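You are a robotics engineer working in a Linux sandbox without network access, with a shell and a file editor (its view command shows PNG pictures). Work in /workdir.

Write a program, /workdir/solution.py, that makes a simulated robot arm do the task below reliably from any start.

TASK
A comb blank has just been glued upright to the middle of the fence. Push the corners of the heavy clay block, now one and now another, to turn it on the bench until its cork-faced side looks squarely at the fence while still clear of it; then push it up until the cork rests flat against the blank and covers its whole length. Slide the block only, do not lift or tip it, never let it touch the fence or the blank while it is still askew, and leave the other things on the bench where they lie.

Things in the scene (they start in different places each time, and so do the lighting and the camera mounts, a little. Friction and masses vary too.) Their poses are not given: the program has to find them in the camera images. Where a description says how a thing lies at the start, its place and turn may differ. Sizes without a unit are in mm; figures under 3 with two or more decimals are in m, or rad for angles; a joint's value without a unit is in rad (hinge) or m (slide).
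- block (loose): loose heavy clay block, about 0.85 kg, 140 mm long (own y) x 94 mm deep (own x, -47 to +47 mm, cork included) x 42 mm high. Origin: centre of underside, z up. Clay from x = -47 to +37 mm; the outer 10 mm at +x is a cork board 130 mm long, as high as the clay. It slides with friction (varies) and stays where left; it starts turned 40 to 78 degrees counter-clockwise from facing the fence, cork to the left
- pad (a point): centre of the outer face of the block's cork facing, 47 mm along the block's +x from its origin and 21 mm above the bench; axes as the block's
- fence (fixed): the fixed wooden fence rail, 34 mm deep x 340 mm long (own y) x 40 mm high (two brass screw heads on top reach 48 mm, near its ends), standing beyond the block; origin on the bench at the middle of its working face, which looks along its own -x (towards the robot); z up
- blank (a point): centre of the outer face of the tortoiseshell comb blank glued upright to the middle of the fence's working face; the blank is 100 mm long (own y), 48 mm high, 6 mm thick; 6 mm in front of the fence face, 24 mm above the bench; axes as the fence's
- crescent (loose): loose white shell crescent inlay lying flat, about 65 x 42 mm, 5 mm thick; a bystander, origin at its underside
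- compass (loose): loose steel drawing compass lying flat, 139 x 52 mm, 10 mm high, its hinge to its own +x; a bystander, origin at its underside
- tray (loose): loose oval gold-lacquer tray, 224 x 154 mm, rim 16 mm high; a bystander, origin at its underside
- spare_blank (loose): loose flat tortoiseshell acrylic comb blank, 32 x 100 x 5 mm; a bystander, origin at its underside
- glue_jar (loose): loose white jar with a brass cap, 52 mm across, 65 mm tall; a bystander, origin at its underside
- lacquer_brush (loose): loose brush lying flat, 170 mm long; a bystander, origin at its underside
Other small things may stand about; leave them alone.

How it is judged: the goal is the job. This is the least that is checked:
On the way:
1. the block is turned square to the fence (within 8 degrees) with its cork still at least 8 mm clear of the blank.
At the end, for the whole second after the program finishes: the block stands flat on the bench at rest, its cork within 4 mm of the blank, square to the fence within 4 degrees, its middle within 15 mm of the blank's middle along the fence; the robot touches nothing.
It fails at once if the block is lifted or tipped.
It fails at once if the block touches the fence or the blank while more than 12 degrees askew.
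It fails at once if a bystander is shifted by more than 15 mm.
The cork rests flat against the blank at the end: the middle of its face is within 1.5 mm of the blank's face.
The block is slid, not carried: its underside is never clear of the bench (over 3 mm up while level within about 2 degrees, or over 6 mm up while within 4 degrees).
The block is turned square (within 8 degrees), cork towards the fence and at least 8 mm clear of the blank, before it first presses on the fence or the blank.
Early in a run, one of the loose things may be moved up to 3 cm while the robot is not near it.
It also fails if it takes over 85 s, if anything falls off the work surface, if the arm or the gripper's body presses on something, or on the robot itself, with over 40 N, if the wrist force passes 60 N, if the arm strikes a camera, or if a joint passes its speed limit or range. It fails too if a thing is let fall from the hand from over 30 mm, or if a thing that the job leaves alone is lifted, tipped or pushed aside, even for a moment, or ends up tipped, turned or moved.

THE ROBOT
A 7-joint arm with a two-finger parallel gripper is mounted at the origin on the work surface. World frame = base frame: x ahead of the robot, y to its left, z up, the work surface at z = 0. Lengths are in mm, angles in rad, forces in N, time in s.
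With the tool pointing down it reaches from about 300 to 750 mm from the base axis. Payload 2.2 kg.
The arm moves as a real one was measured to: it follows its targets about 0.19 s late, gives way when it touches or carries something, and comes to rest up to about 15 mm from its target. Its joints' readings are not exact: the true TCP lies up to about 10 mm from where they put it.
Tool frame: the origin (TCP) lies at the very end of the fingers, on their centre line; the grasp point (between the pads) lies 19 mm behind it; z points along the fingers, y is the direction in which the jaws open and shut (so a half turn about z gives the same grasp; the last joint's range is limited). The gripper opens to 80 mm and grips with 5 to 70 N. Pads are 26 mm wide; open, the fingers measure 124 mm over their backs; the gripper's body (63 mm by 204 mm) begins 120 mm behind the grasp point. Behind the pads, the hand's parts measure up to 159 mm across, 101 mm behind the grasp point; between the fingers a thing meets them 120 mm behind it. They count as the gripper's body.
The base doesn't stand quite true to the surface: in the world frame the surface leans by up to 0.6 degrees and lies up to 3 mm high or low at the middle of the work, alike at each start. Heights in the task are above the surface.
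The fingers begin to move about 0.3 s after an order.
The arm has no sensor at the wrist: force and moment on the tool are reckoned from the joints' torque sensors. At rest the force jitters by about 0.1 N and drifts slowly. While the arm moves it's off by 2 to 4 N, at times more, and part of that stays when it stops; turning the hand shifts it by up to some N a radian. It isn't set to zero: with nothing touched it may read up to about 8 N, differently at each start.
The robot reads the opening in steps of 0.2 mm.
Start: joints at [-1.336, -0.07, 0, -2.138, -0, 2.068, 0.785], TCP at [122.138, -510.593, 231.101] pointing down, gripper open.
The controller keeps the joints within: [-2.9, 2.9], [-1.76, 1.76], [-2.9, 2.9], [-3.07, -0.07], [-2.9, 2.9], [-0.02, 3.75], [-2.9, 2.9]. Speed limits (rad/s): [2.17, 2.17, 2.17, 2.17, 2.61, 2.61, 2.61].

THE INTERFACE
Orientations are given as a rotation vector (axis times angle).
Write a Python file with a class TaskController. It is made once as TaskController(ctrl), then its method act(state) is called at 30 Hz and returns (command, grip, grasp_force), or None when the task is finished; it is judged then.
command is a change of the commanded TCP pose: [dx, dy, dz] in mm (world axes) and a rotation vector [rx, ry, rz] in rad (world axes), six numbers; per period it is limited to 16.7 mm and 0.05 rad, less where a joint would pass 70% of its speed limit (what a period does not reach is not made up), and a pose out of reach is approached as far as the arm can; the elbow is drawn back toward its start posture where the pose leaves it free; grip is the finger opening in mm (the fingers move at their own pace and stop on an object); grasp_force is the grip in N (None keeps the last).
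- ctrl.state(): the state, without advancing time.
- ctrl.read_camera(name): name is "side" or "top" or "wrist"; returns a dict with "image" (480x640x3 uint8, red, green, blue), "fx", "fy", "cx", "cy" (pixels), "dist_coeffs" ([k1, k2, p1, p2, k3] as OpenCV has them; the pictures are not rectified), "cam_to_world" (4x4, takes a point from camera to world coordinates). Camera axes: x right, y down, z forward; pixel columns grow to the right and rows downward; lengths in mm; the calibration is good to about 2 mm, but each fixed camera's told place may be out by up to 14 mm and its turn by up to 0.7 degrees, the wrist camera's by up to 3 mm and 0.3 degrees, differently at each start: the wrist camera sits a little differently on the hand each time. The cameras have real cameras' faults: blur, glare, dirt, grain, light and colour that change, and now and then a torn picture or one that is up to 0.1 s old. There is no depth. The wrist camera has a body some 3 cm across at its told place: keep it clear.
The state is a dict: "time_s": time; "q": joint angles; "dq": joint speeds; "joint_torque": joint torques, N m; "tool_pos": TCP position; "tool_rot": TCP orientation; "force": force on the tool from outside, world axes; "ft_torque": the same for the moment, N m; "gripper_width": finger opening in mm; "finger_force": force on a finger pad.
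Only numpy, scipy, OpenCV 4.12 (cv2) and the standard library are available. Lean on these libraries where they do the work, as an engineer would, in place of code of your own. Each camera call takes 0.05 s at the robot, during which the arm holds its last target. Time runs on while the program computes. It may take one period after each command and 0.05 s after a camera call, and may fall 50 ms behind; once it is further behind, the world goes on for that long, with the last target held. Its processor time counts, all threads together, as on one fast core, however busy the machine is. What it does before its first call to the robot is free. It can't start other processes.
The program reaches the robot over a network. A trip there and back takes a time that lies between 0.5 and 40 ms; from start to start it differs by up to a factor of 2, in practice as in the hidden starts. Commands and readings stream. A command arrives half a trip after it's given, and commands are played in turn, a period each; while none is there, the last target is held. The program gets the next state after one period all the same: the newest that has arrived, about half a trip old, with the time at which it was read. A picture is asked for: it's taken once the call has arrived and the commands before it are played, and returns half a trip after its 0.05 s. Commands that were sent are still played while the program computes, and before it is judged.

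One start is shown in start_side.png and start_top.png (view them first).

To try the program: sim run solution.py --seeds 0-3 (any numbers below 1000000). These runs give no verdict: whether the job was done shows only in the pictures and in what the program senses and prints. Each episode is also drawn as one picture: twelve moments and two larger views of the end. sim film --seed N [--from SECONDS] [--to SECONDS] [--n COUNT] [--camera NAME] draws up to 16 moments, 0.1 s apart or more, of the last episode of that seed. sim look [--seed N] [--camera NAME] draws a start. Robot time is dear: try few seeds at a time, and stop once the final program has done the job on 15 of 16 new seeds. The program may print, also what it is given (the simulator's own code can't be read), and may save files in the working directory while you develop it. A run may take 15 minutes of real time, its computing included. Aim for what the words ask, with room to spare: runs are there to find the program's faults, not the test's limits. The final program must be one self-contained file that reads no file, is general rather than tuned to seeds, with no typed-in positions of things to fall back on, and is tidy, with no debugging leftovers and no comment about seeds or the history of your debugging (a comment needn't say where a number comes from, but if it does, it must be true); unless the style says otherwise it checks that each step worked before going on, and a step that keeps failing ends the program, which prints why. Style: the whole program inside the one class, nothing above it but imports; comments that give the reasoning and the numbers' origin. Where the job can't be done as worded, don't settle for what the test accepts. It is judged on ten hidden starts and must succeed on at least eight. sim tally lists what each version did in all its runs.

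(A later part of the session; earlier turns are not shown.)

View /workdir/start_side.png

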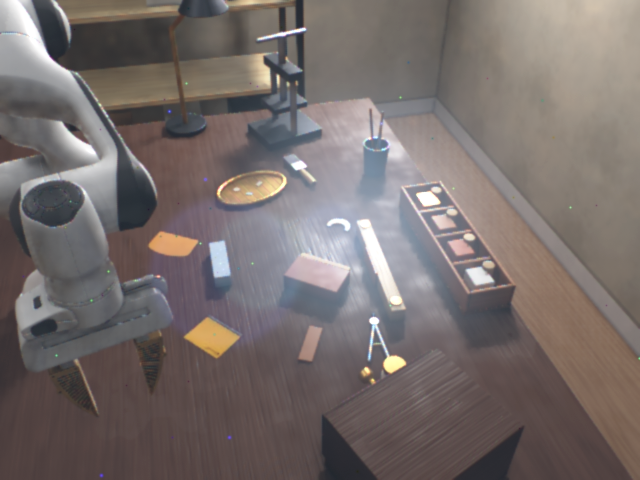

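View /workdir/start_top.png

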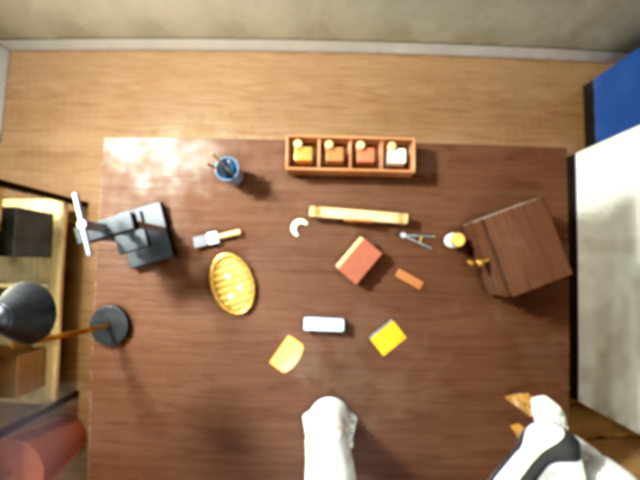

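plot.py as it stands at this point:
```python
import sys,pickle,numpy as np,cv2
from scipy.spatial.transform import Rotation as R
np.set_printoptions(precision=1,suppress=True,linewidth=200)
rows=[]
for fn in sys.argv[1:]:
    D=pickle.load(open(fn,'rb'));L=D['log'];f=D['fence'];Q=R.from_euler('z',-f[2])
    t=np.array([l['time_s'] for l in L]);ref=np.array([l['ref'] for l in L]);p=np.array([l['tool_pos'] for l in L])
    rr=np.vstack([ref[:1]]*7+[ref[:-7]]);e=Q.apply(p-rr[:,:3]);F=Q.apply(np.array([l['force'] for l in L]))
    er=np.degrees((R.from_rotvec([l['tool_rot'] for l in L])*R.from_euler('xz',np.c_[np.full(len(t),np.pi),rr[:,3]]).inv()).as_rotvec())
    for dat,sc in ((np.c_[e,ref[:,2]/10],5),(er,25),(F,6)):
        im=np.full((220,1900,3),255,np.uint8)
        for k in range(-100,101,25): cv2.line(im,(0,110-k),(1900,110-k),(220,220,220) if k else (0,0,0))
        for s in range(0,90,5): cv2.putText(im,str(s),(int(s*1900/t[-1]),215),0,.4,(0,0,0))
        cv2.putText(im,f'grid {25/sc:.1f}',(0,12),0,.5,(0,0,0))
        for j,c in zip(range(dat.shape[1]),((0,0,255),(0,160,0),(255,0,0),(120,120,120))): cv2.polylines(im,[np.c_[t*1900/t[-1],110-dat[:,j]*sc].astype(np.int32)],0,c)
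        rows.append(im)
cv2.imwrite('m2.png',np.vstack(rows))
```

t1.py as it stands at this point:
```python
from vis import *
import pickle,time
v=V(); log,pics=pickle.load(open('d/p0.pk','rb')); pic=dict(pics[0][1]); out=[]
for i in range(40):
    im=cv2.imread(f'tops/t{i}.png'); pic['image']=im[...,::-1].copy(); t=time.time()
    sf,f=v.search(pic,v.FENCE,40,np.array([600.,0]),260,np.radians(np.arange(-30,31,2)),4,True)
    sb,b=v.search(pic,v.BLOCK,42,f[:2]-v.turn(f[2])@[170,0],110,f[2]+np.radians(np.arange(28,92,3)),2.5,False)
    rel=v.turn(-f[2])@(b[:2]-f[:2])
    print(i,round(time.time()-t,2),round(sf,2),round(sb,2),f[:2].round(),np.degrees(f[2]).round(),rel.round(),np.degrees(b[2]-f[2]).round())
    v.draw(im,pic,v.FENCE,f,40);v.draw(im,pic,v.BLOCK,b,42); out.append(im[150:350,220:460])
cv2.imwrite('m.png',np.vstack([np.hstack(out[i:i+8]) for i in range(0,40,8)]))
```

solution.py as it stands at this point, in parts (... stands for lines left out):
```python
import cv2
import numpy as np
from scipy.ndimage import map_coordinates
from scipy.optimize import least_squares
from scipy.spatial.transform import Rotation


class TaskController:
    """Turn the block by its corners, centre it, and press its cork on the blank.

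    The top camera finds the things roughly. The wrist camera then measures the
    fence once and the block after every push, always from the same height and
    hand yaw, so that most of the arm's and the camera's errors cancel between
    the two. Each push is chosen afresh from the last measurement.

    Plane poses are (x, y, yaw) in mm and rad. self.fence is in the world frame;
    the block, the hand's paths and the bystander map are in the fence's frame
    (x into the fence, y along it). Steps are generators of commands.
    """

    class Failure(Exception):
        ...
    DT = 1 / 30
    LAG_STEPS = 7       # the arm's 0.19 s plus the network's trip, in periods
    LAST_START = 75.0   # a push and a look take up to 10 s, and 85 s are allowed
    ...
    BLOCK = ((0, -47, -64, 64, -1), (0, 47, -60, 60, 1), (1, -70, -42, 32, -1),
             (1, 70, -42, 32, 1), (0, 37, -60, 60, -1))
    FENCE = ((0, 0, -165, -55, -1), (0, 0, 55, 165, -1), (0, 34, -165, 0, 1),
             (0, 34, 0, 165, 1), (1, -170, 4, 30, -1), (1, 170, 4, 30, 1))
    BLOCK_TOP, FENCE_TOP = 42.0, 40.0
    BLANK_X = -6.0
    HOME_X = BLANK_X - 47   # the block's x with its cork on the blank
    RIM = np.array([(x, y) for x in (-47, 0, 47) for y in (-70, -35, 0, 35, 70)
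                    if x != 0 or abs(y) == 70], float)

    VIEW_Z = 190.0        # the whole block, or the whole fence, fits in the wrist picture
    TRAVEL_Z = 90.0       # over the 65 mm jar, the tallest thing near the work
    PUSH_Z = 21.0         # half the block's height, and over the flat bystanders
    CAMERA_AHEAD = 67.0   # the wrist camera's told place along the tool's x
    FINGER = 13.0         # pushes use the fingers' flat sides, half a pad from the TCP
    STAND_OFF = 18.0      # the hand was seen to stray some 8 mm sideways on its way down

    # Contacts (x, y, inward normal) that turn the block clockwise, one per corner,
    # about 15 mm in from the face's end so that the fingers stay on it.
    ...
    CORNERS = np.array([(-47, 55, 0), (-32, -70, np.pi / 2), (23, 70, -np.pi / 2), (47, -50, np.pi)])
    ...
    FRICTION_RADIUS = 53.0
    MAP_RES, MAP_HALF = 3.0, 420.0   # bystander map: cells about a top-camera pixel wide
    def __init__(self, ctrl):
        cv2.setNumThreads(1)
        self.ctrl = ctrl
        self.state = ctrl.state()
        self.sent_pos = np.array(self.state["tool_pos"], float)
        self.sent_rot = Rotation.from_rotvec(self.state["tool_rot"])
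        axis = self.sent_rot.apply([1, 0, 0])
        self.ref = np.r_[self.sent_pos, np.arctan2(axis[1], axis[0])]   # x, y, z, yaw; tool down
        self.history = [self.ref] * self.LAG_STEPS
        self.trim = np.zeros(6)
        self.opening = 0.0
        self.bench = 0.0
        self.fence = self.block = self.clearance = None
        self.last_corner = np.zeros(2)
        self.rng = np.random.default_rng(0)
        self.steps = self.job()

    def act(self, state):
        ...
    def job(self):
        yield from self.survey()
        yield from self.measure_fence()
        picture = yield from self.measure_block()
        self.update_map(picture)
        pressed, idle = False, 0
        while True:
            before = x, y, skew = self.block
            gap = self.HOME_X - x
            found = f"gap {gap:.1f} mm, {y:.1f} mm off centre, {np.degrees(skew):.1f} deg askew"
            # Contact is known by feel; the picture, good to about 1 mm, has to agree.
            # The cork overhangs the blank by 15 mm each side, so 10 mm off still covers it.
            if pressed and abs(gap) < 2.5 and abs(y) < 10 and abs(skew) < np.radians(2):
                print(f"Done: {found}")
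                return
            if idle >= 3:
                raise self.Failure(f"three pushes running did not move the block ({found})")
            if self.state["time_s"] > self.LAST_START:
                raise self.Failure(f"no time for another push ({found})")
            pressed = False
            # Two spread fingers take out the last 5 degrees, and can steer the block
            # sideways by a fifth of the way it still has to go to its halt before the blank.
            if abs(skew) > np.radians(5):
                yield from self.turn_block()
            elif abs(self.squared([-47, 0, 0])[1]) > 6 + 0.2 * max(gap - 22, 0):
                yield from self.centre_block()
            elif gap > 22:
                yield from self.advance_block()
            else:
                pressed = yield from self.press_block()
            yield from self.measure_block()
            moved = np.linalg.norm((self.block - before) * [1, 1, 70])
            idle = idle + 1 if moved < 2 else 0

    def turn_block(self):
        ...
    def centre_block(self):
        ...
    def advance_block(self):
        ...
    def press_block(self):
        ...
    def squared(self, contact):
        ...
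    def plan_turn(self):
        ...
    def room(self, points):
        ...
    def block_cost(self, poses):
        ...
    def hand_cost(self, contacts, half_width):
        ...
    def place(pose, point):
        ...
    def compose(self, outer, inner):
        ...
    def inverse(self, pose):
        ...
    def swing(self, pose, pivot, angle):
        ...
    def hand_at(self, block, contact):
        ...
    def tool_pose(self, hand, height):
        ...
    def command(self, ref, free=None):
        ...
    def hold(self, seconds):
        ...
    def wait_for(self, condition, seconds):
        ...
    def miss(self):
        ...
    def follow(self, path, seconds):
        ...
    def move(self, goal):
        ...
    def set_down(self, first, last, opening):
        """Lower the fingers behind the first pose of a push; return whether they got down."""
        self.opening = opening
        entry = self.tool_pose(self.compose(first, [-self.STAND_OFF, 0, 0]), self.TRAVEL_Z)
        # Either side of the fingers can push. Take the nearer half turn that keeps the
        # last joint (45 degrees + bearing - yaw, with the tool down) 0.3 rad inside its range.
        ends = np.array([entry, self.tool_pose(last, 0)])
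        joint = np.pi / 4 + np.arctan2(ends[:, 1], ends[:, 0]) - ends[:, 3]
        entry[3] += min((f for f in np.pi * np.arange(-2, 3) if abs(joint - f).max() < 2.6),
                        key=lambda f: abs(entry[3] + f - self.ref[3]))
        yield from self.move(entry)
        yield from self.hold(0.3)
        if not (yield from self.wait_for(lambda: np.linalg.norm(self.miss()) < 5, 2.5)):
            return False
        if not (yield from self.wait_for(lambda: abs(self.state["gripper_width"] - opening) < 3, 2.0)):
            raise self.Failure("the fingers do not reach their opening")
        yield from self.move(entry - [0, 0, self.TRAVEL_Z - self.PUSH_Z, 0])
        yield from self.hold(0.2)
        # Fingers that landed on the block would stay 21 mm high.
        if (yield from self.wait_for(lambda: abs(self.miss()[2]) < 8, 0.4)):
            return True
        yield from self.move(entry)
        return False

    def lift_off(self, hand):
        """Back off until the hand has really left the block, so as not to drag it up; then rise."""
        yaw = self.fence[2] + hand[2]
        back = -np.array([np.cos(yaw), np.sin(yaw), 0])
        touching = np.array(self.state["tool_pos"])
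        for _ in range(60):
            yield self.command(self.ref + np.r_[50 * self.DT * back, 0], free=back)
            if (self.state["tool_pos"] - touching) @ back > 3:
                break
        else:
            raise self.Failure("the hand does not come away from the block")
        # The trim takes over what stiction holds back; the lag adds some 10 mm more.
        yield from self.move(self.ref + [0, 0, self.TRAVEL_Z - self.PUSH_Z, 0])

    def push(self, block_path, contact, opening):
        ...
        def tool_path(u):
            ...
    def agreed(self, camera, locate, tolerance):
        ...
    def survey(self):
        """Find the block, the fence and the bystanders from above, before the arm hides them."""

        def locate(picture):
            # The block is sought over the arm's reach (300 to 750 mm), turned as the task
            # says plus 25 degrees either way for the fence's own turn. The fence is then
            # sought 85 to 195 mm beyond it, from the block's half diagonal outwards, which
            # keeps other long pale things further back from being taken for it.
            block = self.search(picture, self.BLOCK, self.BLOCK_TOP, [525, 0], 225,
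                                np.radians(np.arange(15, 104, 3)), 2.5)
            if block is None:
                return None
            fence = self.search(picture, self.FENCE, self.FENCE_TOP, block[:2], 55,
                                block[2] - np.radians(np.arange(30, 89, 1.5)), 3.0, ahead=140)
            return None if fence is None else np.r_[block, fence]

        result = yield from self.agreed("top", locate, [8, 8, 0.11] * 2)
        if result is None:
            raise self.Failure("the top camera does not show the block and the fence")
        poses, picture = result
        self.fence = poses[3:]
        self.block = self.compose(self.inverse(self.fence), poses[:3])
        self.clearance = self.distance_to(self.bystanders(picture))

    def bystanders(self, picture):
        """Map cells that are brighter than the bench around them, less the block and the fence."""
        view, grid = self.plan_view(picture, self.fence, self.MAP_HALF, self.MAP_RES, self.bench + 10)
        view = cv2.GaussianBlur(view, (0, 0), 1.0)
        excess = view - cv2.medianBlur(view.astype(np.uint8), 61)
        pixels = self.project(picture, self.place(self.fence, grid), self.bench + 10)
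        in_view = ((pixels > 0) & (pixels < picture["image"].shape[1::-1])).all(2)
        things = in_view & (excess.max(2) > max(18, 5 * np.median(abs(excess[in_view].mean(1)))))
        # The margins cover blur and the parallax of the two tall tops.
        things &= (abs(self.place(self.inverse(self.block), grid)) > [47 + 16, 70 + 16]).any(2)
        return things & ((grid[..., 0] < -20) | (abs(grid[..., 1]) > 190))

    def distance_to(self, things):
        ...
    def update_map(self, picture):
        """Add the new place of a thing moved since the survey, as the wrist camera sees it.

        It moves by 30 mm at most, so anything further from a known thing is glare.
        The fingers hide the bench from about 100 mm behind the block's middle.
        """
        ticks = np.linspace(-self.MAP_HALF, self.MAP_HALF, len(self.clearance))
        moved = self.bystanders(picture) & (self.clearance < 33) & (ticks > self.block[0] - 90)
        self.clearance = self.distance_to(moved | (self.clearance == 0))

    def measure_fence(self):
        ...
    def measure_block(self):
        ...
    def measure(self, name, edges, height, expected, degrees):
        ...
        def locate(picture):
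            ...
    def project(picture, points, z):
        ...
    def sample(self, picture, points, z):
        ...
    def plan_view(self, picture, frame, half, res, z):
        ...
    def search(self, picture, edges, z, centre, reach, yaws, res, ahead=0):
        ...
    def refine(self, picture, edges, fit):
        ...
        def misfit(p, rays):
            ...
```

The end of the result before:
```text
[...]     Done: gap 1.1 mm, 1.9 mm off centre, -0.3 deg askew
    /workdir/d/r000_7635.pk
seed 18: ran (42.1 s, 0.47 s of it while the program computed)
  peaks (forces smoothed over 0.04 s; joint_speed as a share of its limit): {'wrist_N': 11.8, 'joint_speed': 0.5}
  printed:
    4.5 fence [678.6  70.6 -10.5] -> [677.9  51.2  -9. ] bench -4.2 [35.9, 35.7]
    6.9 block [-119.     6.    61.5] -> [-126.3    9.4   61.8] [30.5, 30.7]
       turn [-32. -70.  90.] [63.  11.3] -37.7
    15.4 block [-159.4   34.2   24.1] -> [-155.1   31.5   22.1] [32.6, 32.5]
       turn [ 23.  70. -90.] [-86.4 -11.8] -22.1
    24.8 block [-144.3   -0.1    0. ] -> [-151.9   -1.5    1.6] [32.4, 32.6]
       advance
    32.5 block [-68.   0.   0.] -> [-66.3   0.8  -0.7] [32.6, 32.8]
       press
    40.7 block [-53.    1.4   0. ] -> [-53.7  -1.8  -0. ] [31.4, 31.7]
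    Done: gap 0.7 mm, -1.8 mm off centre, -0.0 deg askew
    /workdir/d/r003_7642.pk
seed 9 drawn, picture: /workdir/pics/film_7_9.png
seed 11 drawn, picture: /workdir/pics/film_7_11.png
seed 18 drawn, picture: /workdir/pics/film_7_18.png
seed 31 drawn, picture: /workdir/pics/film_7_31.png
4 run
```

```bash
cd /workdir; cat > ends.py <<'E'
import sys,cv2,numpy as np
t=[]
for f in sys.argv[1:]:
    im=cv2.imread(f)[675:975,0:600].copy(); cv2.putText(im,f.split('_')[-1][:-4],(520,290),0,.8,(0,255,0),2); t.append(im)
while len(t)%3: t.append(t[0]*0)
cv2.imwrite('m.png',np.vstack([np.hstack(t[i:i+3]) for i in range(0,len(t),3)]))
E
cat > maps.py <<'E'
import sys,pickle,cv2,numpy as np
from solution import TaskController as T
v=T.__new__(T);t=[]
for fn in sys.argv[1:]:
    D=pickle.load(open(fn,'rb')); ps=[p for p in D['pics'] if p['fits'] and not p['fits'][0][0]]
    view,_=v.plan_view(ps[0]['pic'],D['fence'],420,3,D['bench']+10); o=view.astype(np.uint8)[...,::-1].copy()
    o=cv2.resize(o,None,fx=2,fy=2); m=cv2.resize((D['clear']==0).astype(np.uint8),None,fx=2,fy=2,interpolation=0)
    cv2.drawContours(o,cv2.findContours(m,cv2.RETR_LIST,1)[0],-1,(0,200,0),1)
    for e in D['ev']:
        if e[0]=='see': cv2.polylines(o,[((v.place(e[3],[[47,70],[47,-70],[-47,-70],[-47,70]])+420)/1.5).astype(np.int32)],1,(255,0,0))
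    t.append(o.transpose(1,0,2)[::-1,::-1][240:520,40:520])
while len(t)%4: t.append(t[0]*0)
cv2.imwrite('m3.png',np.vstack([np.hstack(t[i:i+4]) for i in range(0,len(t),4)]))
E
python3 ends.py pics/film_7_*; python3 maps.py d/r*; python3 plot.py d/r000* d/r002*
```

View /workdir/m.png

View /workdir/m3.png

View /workdir/m2.png

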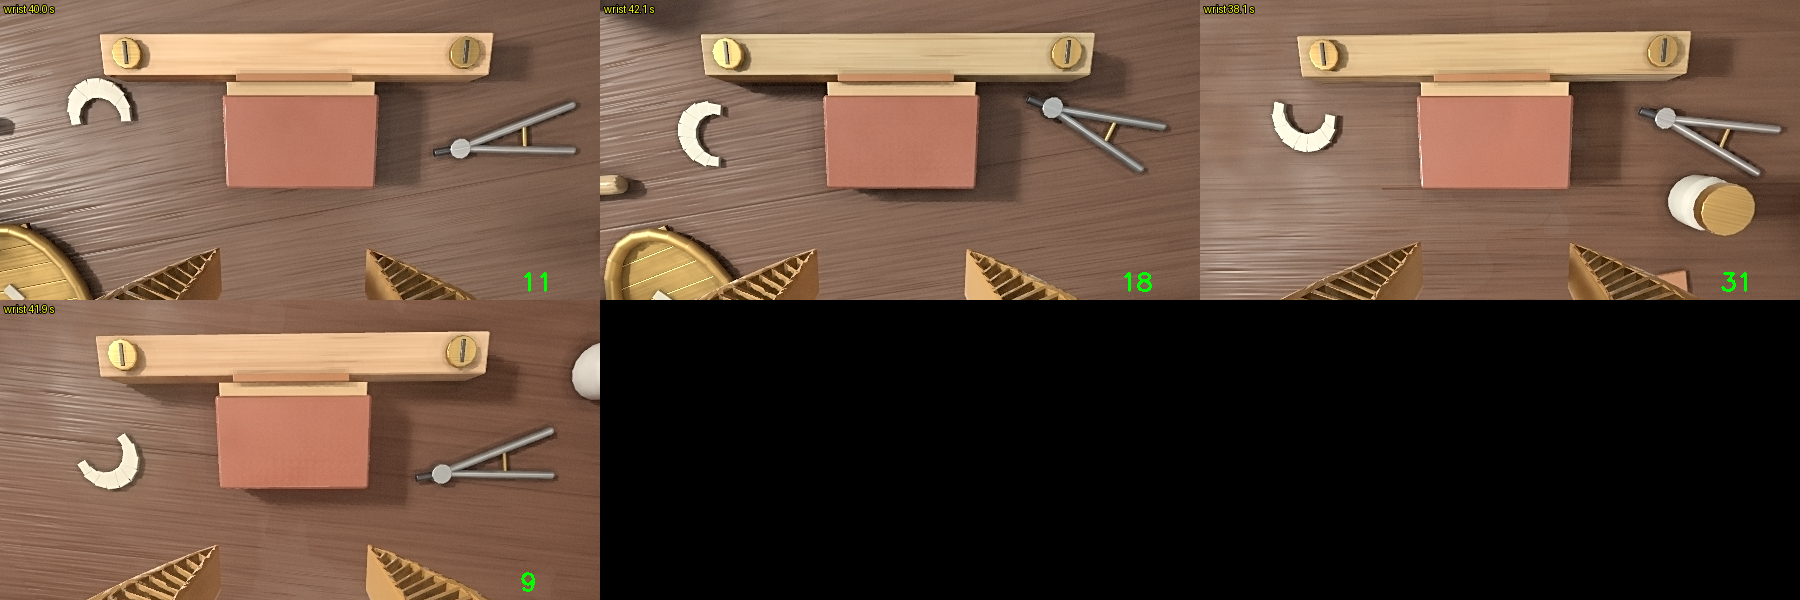

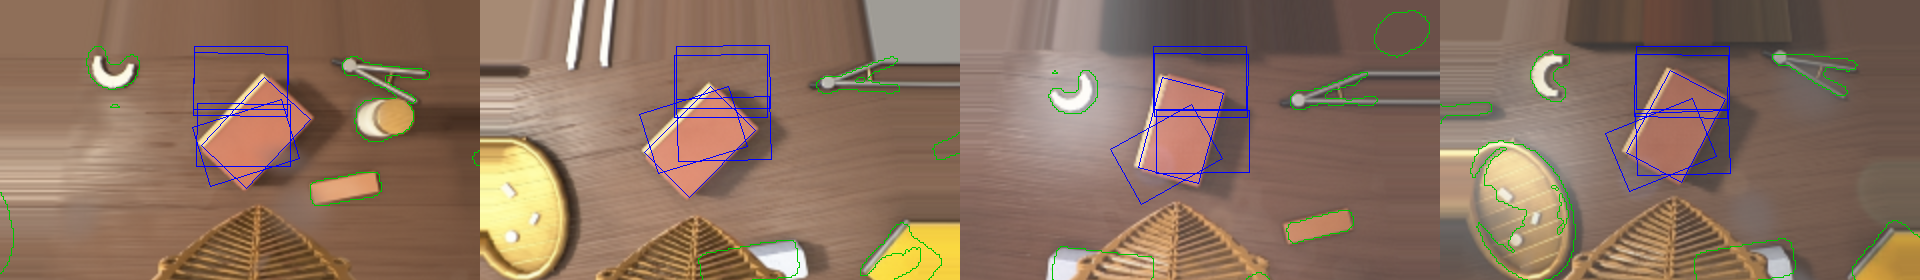

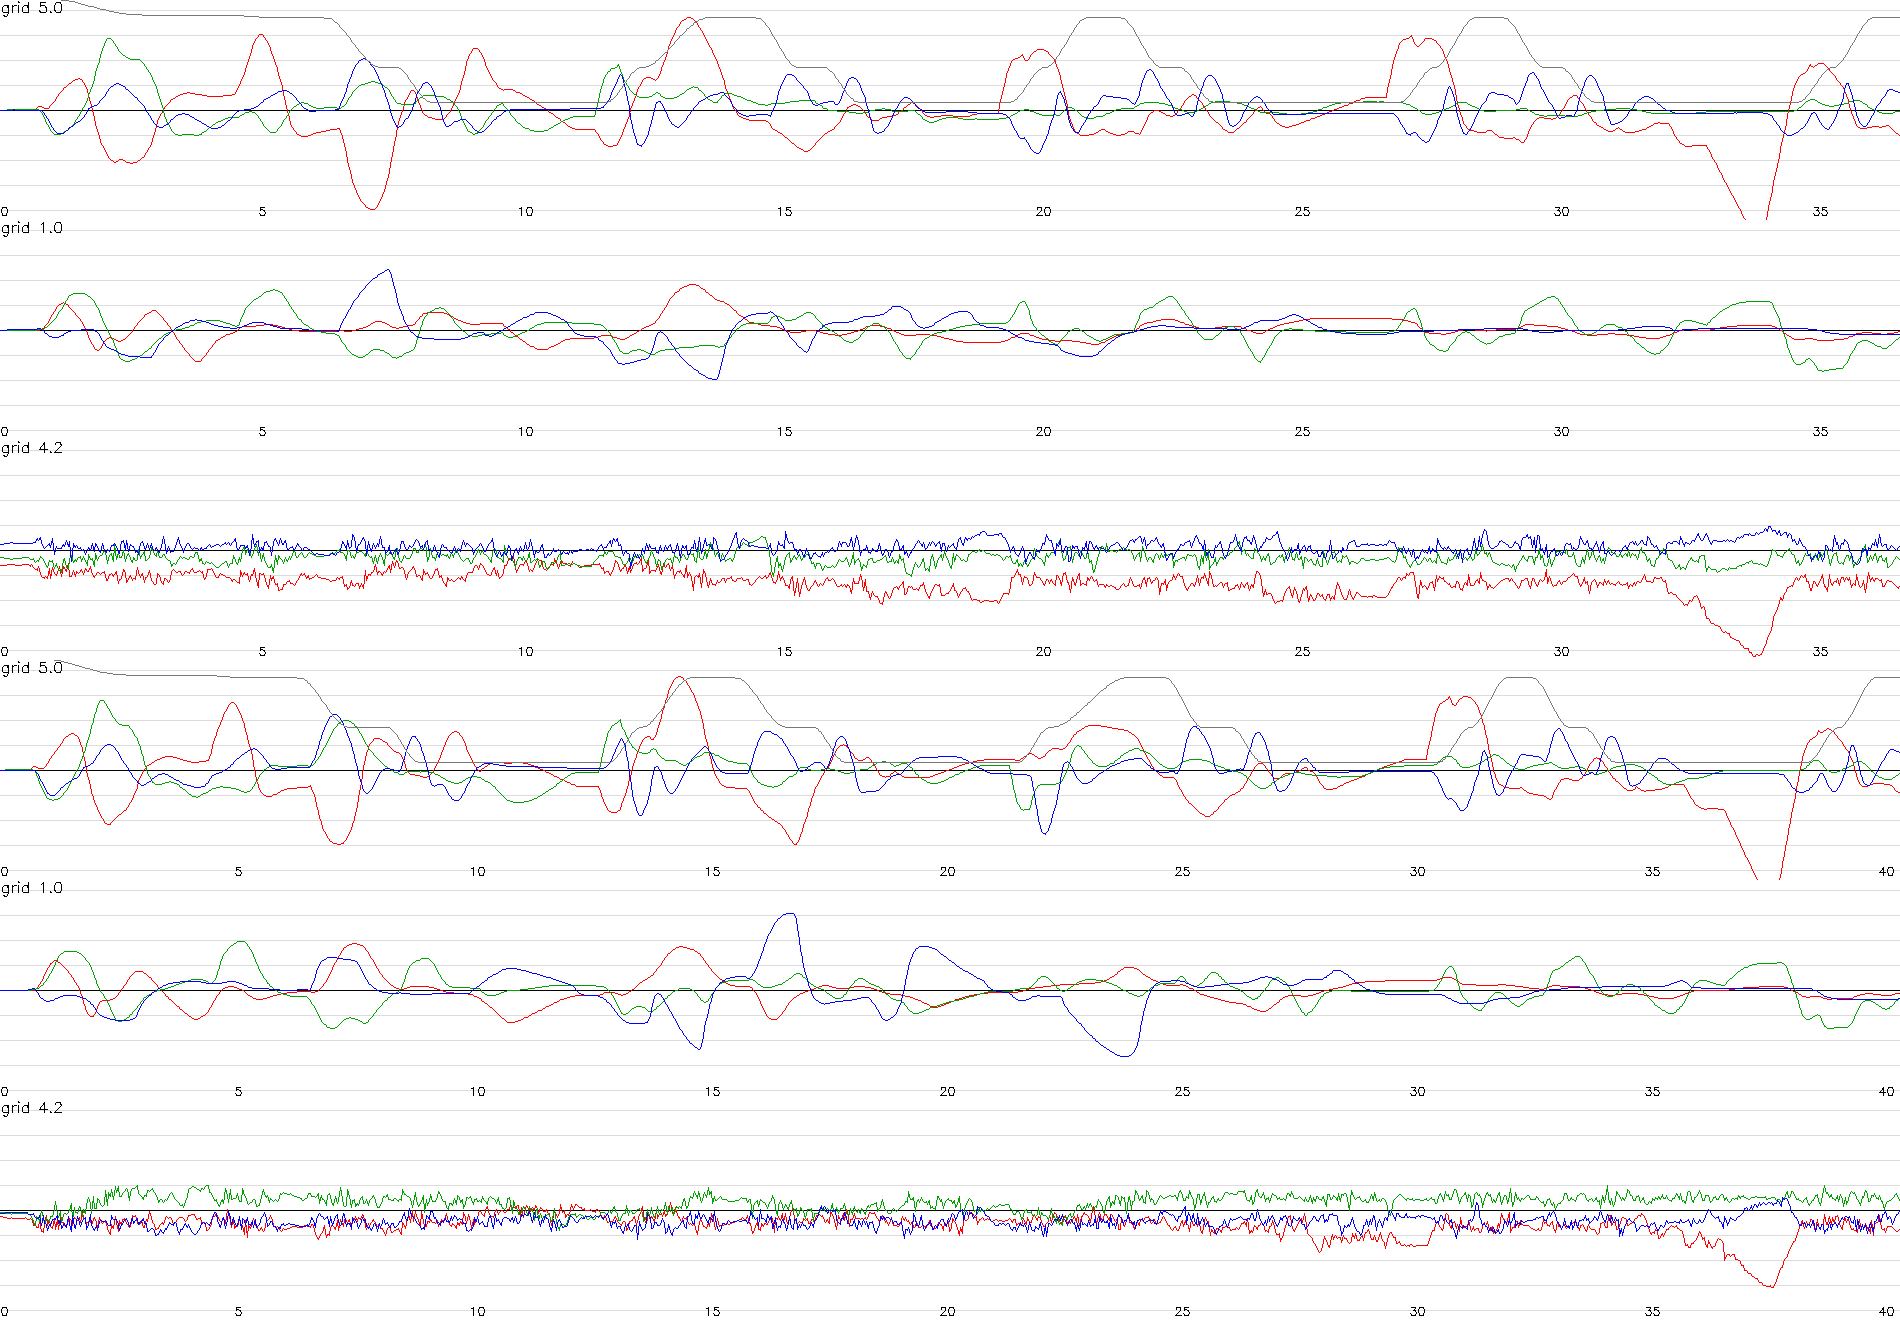

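```bash
cd /workdir; cat > t3.py <<'E'
import sys,pickle,cv2,numpy as np,glob
from solution import TaskController as T
np.set_printoptions(precision=2,suppress=True)
v=T.__new__(T)
E=T.FENCE[2:]
for fn in sorted(glob.glob('old/r*')+glob.glob('d/r*')):
    D=pickle.load(open(fn,'rb')); f=D['fence']; print(fn)
    t=np.array([l['time_s'] for l in D['log']])
    ps=[p for p in D['pics'] if p['name']=='wrist']
    for p in [ps[0]]+ps[-4:]:
        q=D['log'][np.searchsorted(t,p['t'])]['q']
        for e in (T.FENCE,E):
            r=v.refine(p['pic'],e,np.r_[f,D['bench']+40 if D['bench'] else 35])
            print('  ',None if r is None else np.r_[v.compose(v.inverse(f),r[:3])*[1,1,57.3],r[3]],end='')
        print(round(p['t']),q[:3])
E
python3 t3.py
```

```text
d/r000_7635.pk
   [-0.02 -0.02  0.01 35.06]   [-0.14 -0.01  0.09 35.2 ]4 [-0.37  0.48  0.24]
   [-0.77  2.07  0.43 34.09]   [-0.94  2.    0.53 34.24]29 [-0.22  0.2  -0.01]
   [-0.82  2.13  0.43 34.02]   [-0.98  2.03  0.54 34.18]29 [-0.22  0.2  -0.01]
   [-0.74  1.56  0.37 34.15]   [-0.98  1.61  0.46 34.43]37 [-0.22  0.24 -0.  ]
   [-0.75  1.62  0.36 34.08]   [-0.93  1.63  0.49 34.37]37 [-0.22  0.24 -0.  ]
d/r001_7636.pk
   [ 0.01  0.   -0.   32.97]   [-0.13  0.01  0.07 33.09]4 [-0.27  0.15  0.33]
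   [-0.04  1.58  0.26 33.02]   [-0.17  1.65  0.31 33.15]30 [ 0.07 -0.03 -0.01]
   [-0.08  1.69  0.23 32.95]   [-0.24  1.59  0.3  33.02]31 [ 0.07 -0.03 -0.01]
   [ 0.01  1.04  0.2  32.98]   [-0.15  1.04  0.26 33.26]38 [ 0.06  0.02 -0.  ]
   [-0.07  1.13  0.19 33.13]   [-0.17  1.08  0.26 33.08]39 [ 0.06  0.02 -0.  ]
d/r002_7632.pk
   [ 0.01  0.01  0.   35.17]   [-0.1  -0.    0.07 35.48]4 [-0.36  0.31  0.27]
   [-0.54  2.55  0.34 34.68]   [-0.78  2.51  0.39 34.85]32 [-0.19  0.06 -0.01]
   [-0.54  2.53  0.35 34.54]   [-0.81  2.54  0.38 34.92]33 [-0.19  0.06 -0.01]
   [-0.51  1.95  0.28 34.7 ]   [-0.72  1.93  0.34 34.93]40 [-0.19  0.1  -0.  ]
   [-0.53  1.99  0.29 34.69]   [-0.83  1.98  0.35 35.05]40 [-0.19  0.1  -0.  ]
d/r003_7642.pk
   [-0.    0.01 -0.01 35.77]   [-0.18  0.06  0.06 36.17]4 [-0.16  0.27  0.33]
   [-0.33  1.71  0.25 35.78]   [-0.65  1.71  0.31 36.17]32 [ 0.14  0.03 -0.01]
   [-0.29  1.66  0.28 35.55]   [-0.7   1.68  0.31 36.11]33 [ 0.14  0.03 -0.01]
   [-0.3   1.23  0.21 35.75]   [-0.58  1.23  0.25 36.17]40 [ 0.13  0.07 -0.  ]
   [-0.33  1.18  0.2  35.6 ]   [-0.68  1.24  0.24 36.17]41 [ 0.13  0.07 -0.  ]
old/r001_4798.pk
   [ 0.02  0.09  0.   34.43]   [-0.14  0.1   0.03 34.75]5 [-0.17  0.35  0.24]
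   [-0.88  2.17  0.28 33.37]   [-1.28  2.19  0.26 33.86]31 [-0.03  0.12  0.  ]
   [ 1.79 -2.48  0.33 23.86]   [-1.38  2.24  0.27 33.86]31 [-0.03  0.12  0.  ]
   [-0.83  1.66  0.24 33.71]   [-1.11  1.65  0.24 34.04]40 [-0.02  0.16  0.  ]
   [-0.83  1.76  0.23 33.47]   [-1.22  1.68  0.25 33.98]40 [-0.02  0.16  0.  ]
old/r002_4797.pk
   [-0.04  0.06  0.01 35.93]   [ 0.19  0.04  0.02 35.56]5 [-0.16  0.44  0.23]
   [-0.52  2.52  0.27 35.87]   [-0.52  2.51  0.31 35.87]39 [0.03 0.14 0.01]
   [-0.52  2.51  0.25 35.61]   [-0.63  2.52  0.28 35.75]40 [0.03 0.15 0.01]
   [-0.53  2.11  0.26 35.9 ]   [-0.5   2.07  0.29 35.88]49 [0.02 0.18 0.01]
   [-0.7   2.09  0.2  35.86]   [-0.66  2.09  0.23 35.76]49 [0.02 0.18 0.01]
```

```bash
cd /workdir; python3 - <<'E'
s=open('solution.py').read()
def rep(a,b):
    global s
    assert s.count(a)==1,a
    s=s.replace(a,b)
rep("""    fence once and the block after every push, always from the same height and
    hand yaw, so that most of the arm's and the camera's errors cancel between
    the two. Each push is chosen afresh from the last measurement.""",
"""    fence, and the block after every push, always from the same height and hand
    yaw, so that most of the arm's and the camera's errors cancel between the
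    two. Each push is chosen afresh from the last measurement.""")
rep("""        pressed, idle = False, 0
        while True:
""","""        turned, pressed, idle = False, False, 0
        while True:
            if not turned and abs(self.block[2]) <= self.SQUARE:
                # By now the elbow has swung back from the long first move, which was seen
                # to shift the arm's idea of the fence by about 2 mm.
                turned = True
                in_world = self.compose(self.fence, self.block)
                yield from self.measure_fence()
                self.block = self.compose(self.inverse(self.fence), in_world)
""")
rep("""            # Two spread fingers take out the last 5 degrees, and can steer the block
            # sideways by a fifth of the way it still has to go to its halt before the blank.
            if abs(skew) > np.radians(5):""","""            # Two spread fingers can steer the block sideways by a fifth of the way
            # it still has to go; within 22 mm it counts as at its halt before the blank.
            if abs(skew) > self.SQUARE:""")
rep("""    RIM = np""","""    SQUARE = np.radians(5)  # inside the task's 8 degrees; two spread fingers take out the rest
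    RIM = np""")
rep("self.fence = self.block = self.clearance = None","self.fence = self.block = self.clearance = self.glare = None")
rep("""        self.clearance = self.distance_to(self.bystanders(picture))

    def bystanders(self, picture):
        \"\"\"Map cells that are brighter than the bench around them, less the block and the fence.\"\"\"
""","""        things, self.glare = self.bystanders(picture)
        self.clearance = self.distance_to(things)

    def bystanders(self, picture):
        \"\"\"Map cells brighter than the bench around them, less the block and the fence.

        Also returns the cells where the bench itself is too bright for anything to stand out.
        \"\"\"
""")
rep("""        excess = view - cv2.medianBlur(view.astype(np.uint8), 61)
""","""        bench = cv2.medianBlur(view.astype(np.uint8), 61)   # 180 mm: wider than the things
        excess = view - bench
""")
rep("""        return things & ((grid[..., 0] < -20) | (abs(grid[..., 1]) > 190))
""","""        things &= (grid[..., 0] < -20) | (abs(grid[..., 1]) > 190)
        return things, bench.min(2) > 215
""")
rep("""        \"\"\"Add the new place of a thing moved since the survey, as the wrist camera sees it.

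        It moves by 30 mm at most, so anything further from a known thing is glare.
""","""        \"\"\"Add what the wrist camera sees of things moved since the survey, or lost in its glare.

        A thing moves by 30 mm at most, so other bright spots are taken for sheen on the bench.
""")
rep("""        moved = self.bystanders(picture) & (self.clearance < 33) & (ticks > self.block[0] - 90)
        self.clearance = self.distance_to(moved | (self.clearance == 0))""","""        things, _ = self.bystanders(picture)
        things &= ((self.clearance < 33) | self.glare) & (ticks > self.block[0] - 90)
        self.clearance = self.distance_to(things | (self.clearance == 0))""")
rep("""        # The trim takes over what stiction holds back; the lag adds some 10 mm more.
""","""        # Through its lag the hand goes on backing off, some 10 mm, as it starts to rise.
""")
open('solution.py','w').write(s)
E
cat > force.py <<'E'

_W=TaskController
class TaskController(_W):
    hack=0; landed=False
    def update_map(s,p):
        super().update_map(p)
    def plan_turn(s):
        # aim 8 deg past square and 25 mm off centre, to force a reverse turn and a side slide
        b=s.block.copy()
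        if s.hack<2: s.block=b+[0,0,np.radians(9)]
        if s.hack<3: s.block=s.block+[0,-28*np.sign(s.fence[2]),0]
        s.hack+=1
        r=super().plan_turn(); s.block=b; return r
    def advance_block(s):
        if not s.landed:
            s.landed=True
            if s.fence[2]<0:
                h=s.block*[1,1,0]+[0,0,0]; ok=yield from s.set_down(h,h,0.0); print('landing on block ->',ok); return
            s.opening=0.0
            p=s.tool_pose([s.block[0]-90,0,0],60); yield from s.move(p); yield from s.hold(0.6)
            up=np.array([0,0,1.]);f0=s.state['force'][2];tr=[]
            for z in np.arange(60,-25,-0.8):
                yield s.command(np.r_[p[:2],s.bench+z,p[3]],free=up); tr.append((s.state['tool_pos'][2],s.state['force'][2]-f0))
                if np.mean([t[1] for t in tr[-4:]])>7: break
            print('touch',np.array(tr[-20::2]).T,'vision bench',s.bench); yield from s.move(p+[0,0,40,0]); return
        yield from super().advance_block()
E
rm -rf old2; mkdir old2; mv d/* old2/; cat solution.py wrap.py force.py > devf.py; sim run devf.py --seeds 22,28
```

```text
seed 22: ran (66.43 s, 0.6 s of it while the program computed)
  peaks (forces smoothed over 0.04 s; joint_speed as a share of its limit): {'wrist_N': 12.26, 'joint_speed': 0.64}
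  printed:
    4.2 fence [ 699.2 -101.9    3. ] -> [ 703.9 -110.     4.5] bench -7.1 [33.0, 32.9]
    6.4 block [-141.5   28.5   72. ] -> [-141.    37.2   71.5] [29.5, 29.7]
       turn [-32. -70.  90.] [69.2  8.5] -30.4
    15.2 block [-173.7   53.6   41.1] -> [-173.7   54.4   40.3] [29.6, 29.5]
       turn [ 23.  70. -90.] [-70.5 -17. ] -32.4
    24.1 block [-148.9   22.4    7.9] -> [-150.5   21.8    8.4] [30.9, 30.8]
       turn [-32. -70.  90.] [55.5 14.8] -8.4
    32.3 block [-153.3   29.8    0. ] -> [-151.9   31.4   -0.5] [31.0, 31.1]
    34.2 fence [ 703.9 -110.     4.5] -> [ 703.6 -110.6    4.4] bench -7.2 [32.8, 32.8]
       centre
    42.6 block [-150.9    0.     0. ] -> [-151.6   -1.6    0.1] [30.9, 31.1]
    touch [[ 8.1  6.5  4.9  3.3  1.7  0.2 -1.4 -3.  -4.2 -4.1]
     [ 0.8  0.1  0.4 -0.2 -0.3 -0.4  0.2  1.   9.   8. ]] vision bench -7.1917537767310975
    49.1 block [-151.6   -1.6    0.1] -> [-151.6   -1.6    0.1] [30.9, 31.1]
       advance
    56.7 block [-68.   0.   0.] -> [-67.5   1.9  -0.1] [30.7, 31.2]
       press
    65.0 block [-53.   2.   0.] -> [-53.1   2.6   0. ] [31.2, 31.3]
    Done: gap 0.1 mm, 2.6 mm off centre, 0.0 deg askew
    /workdir/d/r001_13498.pk
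seed 28: ran (64.92 s, 0.65 s of it while the program computed)
  peaks (forces smoothed over 0.04 s; joint_speed as a share of its limit): {'wrist_N': 35.37, 'joint_speed': 0.62}
  printed:
    4.8 fence [676.   99.3 -10.5] -> [687.7  74.1  -9.9] bench -6.4 [30.7, 33.5, 33.6]
    7.2 block [-152.   -12.    76.5] -> [-154.9   -2.6   75.7] [28.9, 29.0]
       turn [ 47. -50. 180.] [-7.2 49.4] -35.9
    16.4 block [-167.4  -30.8   39.7] -> [-166.4  -24.4   39.7] [29.3, 29.1]
       turn [ 23.  70. -90.] [-74.8 -15.5] -28.1
    24.9 block [-143.8  -53.9   11.6] -> [-146.9  -53.8   12.2] [30.0, 30.0]
       turn [-32. -70.  90.] [107.6  -9. ] -12.2
    33.5 block [-147.4  -30.8    0. ] -> [-148.5  -30.1   -1.3] [30.1, 30.2]
    35.2 fence [687.7  74.1  -9.9] -> [687.1  73.3  -9.9] bench -7.1 [32.8, 32.9]
       centre
    43.6 block [-149.5   -0.     0. ] -> [-150.3    1.5   -0.2] [30.9, 29.2]
       SET DOWN FAILED [-4.2 -0.9 45. ]
    landing on block -> False
    48.4 block [-150.3    1.5   -0.2] -> [-147.3    2.8   -0.7] [30.2, 30.0]
       advance
    56.1 block [-68.   0.   0.] -> [-62.6  -2.6  -0.3] [30.8, 30.8]
       press
    63.4 block [-53.   -2.4   0. ] -> [-53.1  -3.7   0.1] [29.8, 29.8]
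    Done: gap 0.1 mm, -3.7 mm off centre, 0.1 deg askew
    /workdir/d/r000_13500.pk
seed 22 drawn, picture: /workdir/pics/film_9_22.png
seed 28 drawn, picture: /workdir/pics/film_9_28.png
2 run
```

```bash
cd /workdir; python3 - <<'E'
s=open('solution.py').read()
def rep(a,b):
    global s
    assert s.count(a)==1,a
    s=s.replace(a,b)
rep("PUSH_Z = 21.0         # half the block's height, and over the flat bystanders","PUSH_Z = 23.0         # about half the block's height, and over the flat bystanders")
rep("""        yield from self.move(entry - [0, 0, self.TRAVEL_Z - self.PUSH_Z, 0])
        yield from self.hold(0.2)
        # Fingers that landed on the block would stay 21 mm high.
        if (yield from self.wait_for(lambda: abs(self.miss()[2]) < 8, 0.4)):
            return True
        yield from self.move(entry)
        return False
""","""        # Fingers that land on the block feel it (10 N is well over the 4 N error of
        # the force while moving) or at least stay some 19 mm high.
        unloaded = self.state["force"][2]
        for step in chain(self.move(entry - [0, 0, self.TRAVEL_Z - self.PUSH_Z, 0]), self.hold(0.2)):
            yield step
            if self.state["force"][2] - unloaded > 10:
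                break
        else:
            if (yield from self.wait_for(lambda: abs(self.miss()[2]) < 8, 0.4)):
                return True
        yield from self.move(entry)
        return False
""")
rep("import cv2\n","from itertools import chain\n\nimport cv2\n")
open('solution.py','w').write(s)
E
cat > t4.py <<'E'
import pickle,cv2,numpy as np,glob
from solution import TaskController as T
np.set_printoptions(precision=0,suppress=True)
log,pics=pickle.load(open('old/p0.pk','rb')); pic=dict(pics[0][1]); rng=np.random.default_rng(1)
class C:
    def state(s): return log[0]
    def read_camera(s,n): return pic
for i in range(40):
    pic['image']=cv2.imread(f'tops/t{i}.png')[...,::-1].copy(); v=T(C()); list(v.survey()); seq=[];m=[];hm=[]
    while abs(v.block[2])>v.SQUARE:
        c,p,a=v.plan_turn(); v.last_corner=np.sign(c[:2]); a2=a*rng.uniform(.9,1.3)
        path=np.array([v.swing(v.block,p,a2*u) for u in np.linspace(0,1,6)])
        m.append(np.array(v.room(v.place(path[:,None],v.RIM))).min(1))
        hm.append(np.array(v.room(v.place(v.compose(path,c)[:,None],np.array([(x,y) for x in(0,-44) for y in(-15,15)])))).min(1))
        v.block=path[-1]+np.r_[rng.normal(0,3,2),0]; seq.append((int(c[0]),round(np.degrees(a))))
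    print(i,np.min(m,0),np.min(hm,0),v.block*[1,1,57],seq)
# largest upward force excursion in the descents already logged
mx=[]
for fn in glob.glob('old2/r*')+glob.glob('old/r*'):
    L=pickle.load(open(fn,'rb'))['log']; z=np.array([l['ref'][2] for l in L]); F=np.array([l['force'][2] for l in L])
    for k in np.where((np.diff(z)[1:]<0)&(np.diff(z)[:-1]==0)&(z[1:-1]<100))[0]: mx.append((F[k:k+27]-F[k+1]).max())
print(len(mx),round(max(mx),1))
E
python3 t4.py
```

```text
0 [96. 40.] [72. 24.] [-126.    1.    1.] [(47, -41), (-47, -23), (-47, 6)]
1 [67. 50.] [56. 29.] [-173.   -1.   -1.] [(47, -32), (-32, -26)]
2 [55. 42.] [23. 61.] [-106.    1.    0.] [(-47, -28), (23, -12)]
3 [72. 63.] [32. 77.] [-169.   -7.   -4.] [(-32, -30), (23, -14)]
4 [71. 42.] [25. 54.] [-150.   -0.    1.] [(-32, -31), (23, -15)]
5 [65. 62.] [69. 32.] [-181.    2.   -1.] [(47, -25), (-32, -12)]
6 [56. 30.] [30. 58.] [-105.   -0.   -0.] [(-47, -34), (23, -13)]
7 [53. 42.] [19. 57.] [-105.   -2.   -0.] [(-47, -40), (23, -23), (23, 5)]
8 [66. 35.] [33. 39.] [-140.   -4.   -1.] [(-32, -30), (23, -25), (23, 6)]
9 [62. 39.] [26. 21.] [-105.   -0.    0.] [(47, -29), (-47, -28), (23, -8)]
10 [47. 49.] [21. 29.] [-146.   -3.   -4.] [(-32, -41), (-47, -26)]
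11 [85. 58.] [68. 74.] [-172.    9.   -2.] [(-32, -25), (23, -12)]
12 [70. 54.] [28. 49.] [-179.    1.   -1.] [(-32, -30), (47, -17)]
13 [78. 60.] [ 89. 112.] [-113.   -7.   -0.] [(23, -22), (-47, -18)]
14 [67. 45.] [45. 29.] [-174.    8.   -3.] [(47, -40), (-32, -20)]
15 [42. 44.] [46. 20.] [-160.   -4.   -2.] [(47, -28), (-32, -19)]
16 [47. 47.] [18. 25.] [-205.    3.   -0.] [(-32, -46), (47, -26)]
17 [69. 56.] [57. 35.] [-175.    8.   -4.] [(47, -38), (-32, -26)]
18 [70. 29.] [46. 23.] [-150.   -6.   -1.] [(-32, -38), (23, -13)]
19 [62. 50.] [41. 69.] [-115.    1.   -1.] [(-47, -37), (23, -22)]
20 [60. 54.] [33. 28.] [-210.   -3.   -2.] [(-32, -48), (47, -17)]
21 [83. 41.] [70. 66.] [-110.    1.    0.] [(-47, -23), (23, -19)]
22 [70. 53.] [63. 31.] [-180.   -2.   -2.] [(-32, -42), (23, -21)]
23 [73. 41.] [51. 49.] [-148.    3.    1.] [(-32, -32), (23, -16)]
24 [75. 42.] [50. 59.] [-111.   -3.   -1.] [(-47, -26), (23, -16)]
25 [42. 62.] [31. 40.] [-200.   -0.   -1.] [(-32, -46), (23, -18)]
26 [52. 35.] [ 80. 144.] [-99.  19.   5.] [(-47, -31)]
27 [50. 33.] [24. 52.] [-99.  -8.  -2.] [(-47, -27), (23, -17)]
28 [72. 60.] [65. 43.] [-184.  -22.   -1.] [(47, -46), (-32, -16)]
29 [78. 59.] [42. 61.] [-218.   -1.    1.] [(-32, -33), (47, -22), (47, 5)]
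30 [82. 42.] [61. 56.] [-140.   -9.   -2.] [(-32, -28), (23, -20)]
31 [57. 37.] [36. 93.] [-100.    8.   -1.] [(-47, -33), (-32, -10)]
32 [53. 33.] [44. 56.] [-104.    9.   -0.] [(-47, -40), (23, -20)]
33 [61. 47.] [42. 26.] [-163.    3.   -3.] [(47, -38), (-32, -19)]
34 [48. 51.] [18. 27.] [-179.   -1.   -0.] [(-32, -45), (23, -21), (23, 6)]
35 [46. 66.] [36. 42.] [-192.   -0.    1.] [(-32, -41), (23, -15), (-32, -20), (-32, 6)]
36 [72. 48.] [46. 24.] [-186.   -3.   -0.] [(-32, -45), (23, -20), (47, -14)]
37 [85. 55.] [88. 26.] [-172.   -4.    1.] [(47, -27), (-32, -12)]
38 [46. 29.] [26. 77.] [-107.    3.   -1.] [(-47, -34), (23, -9), (-32, -18)]
39 [87. 44.] [53. 52.] [-150.    3.    1.] [(-32, -29), (23, -23)]
25 3.5
```

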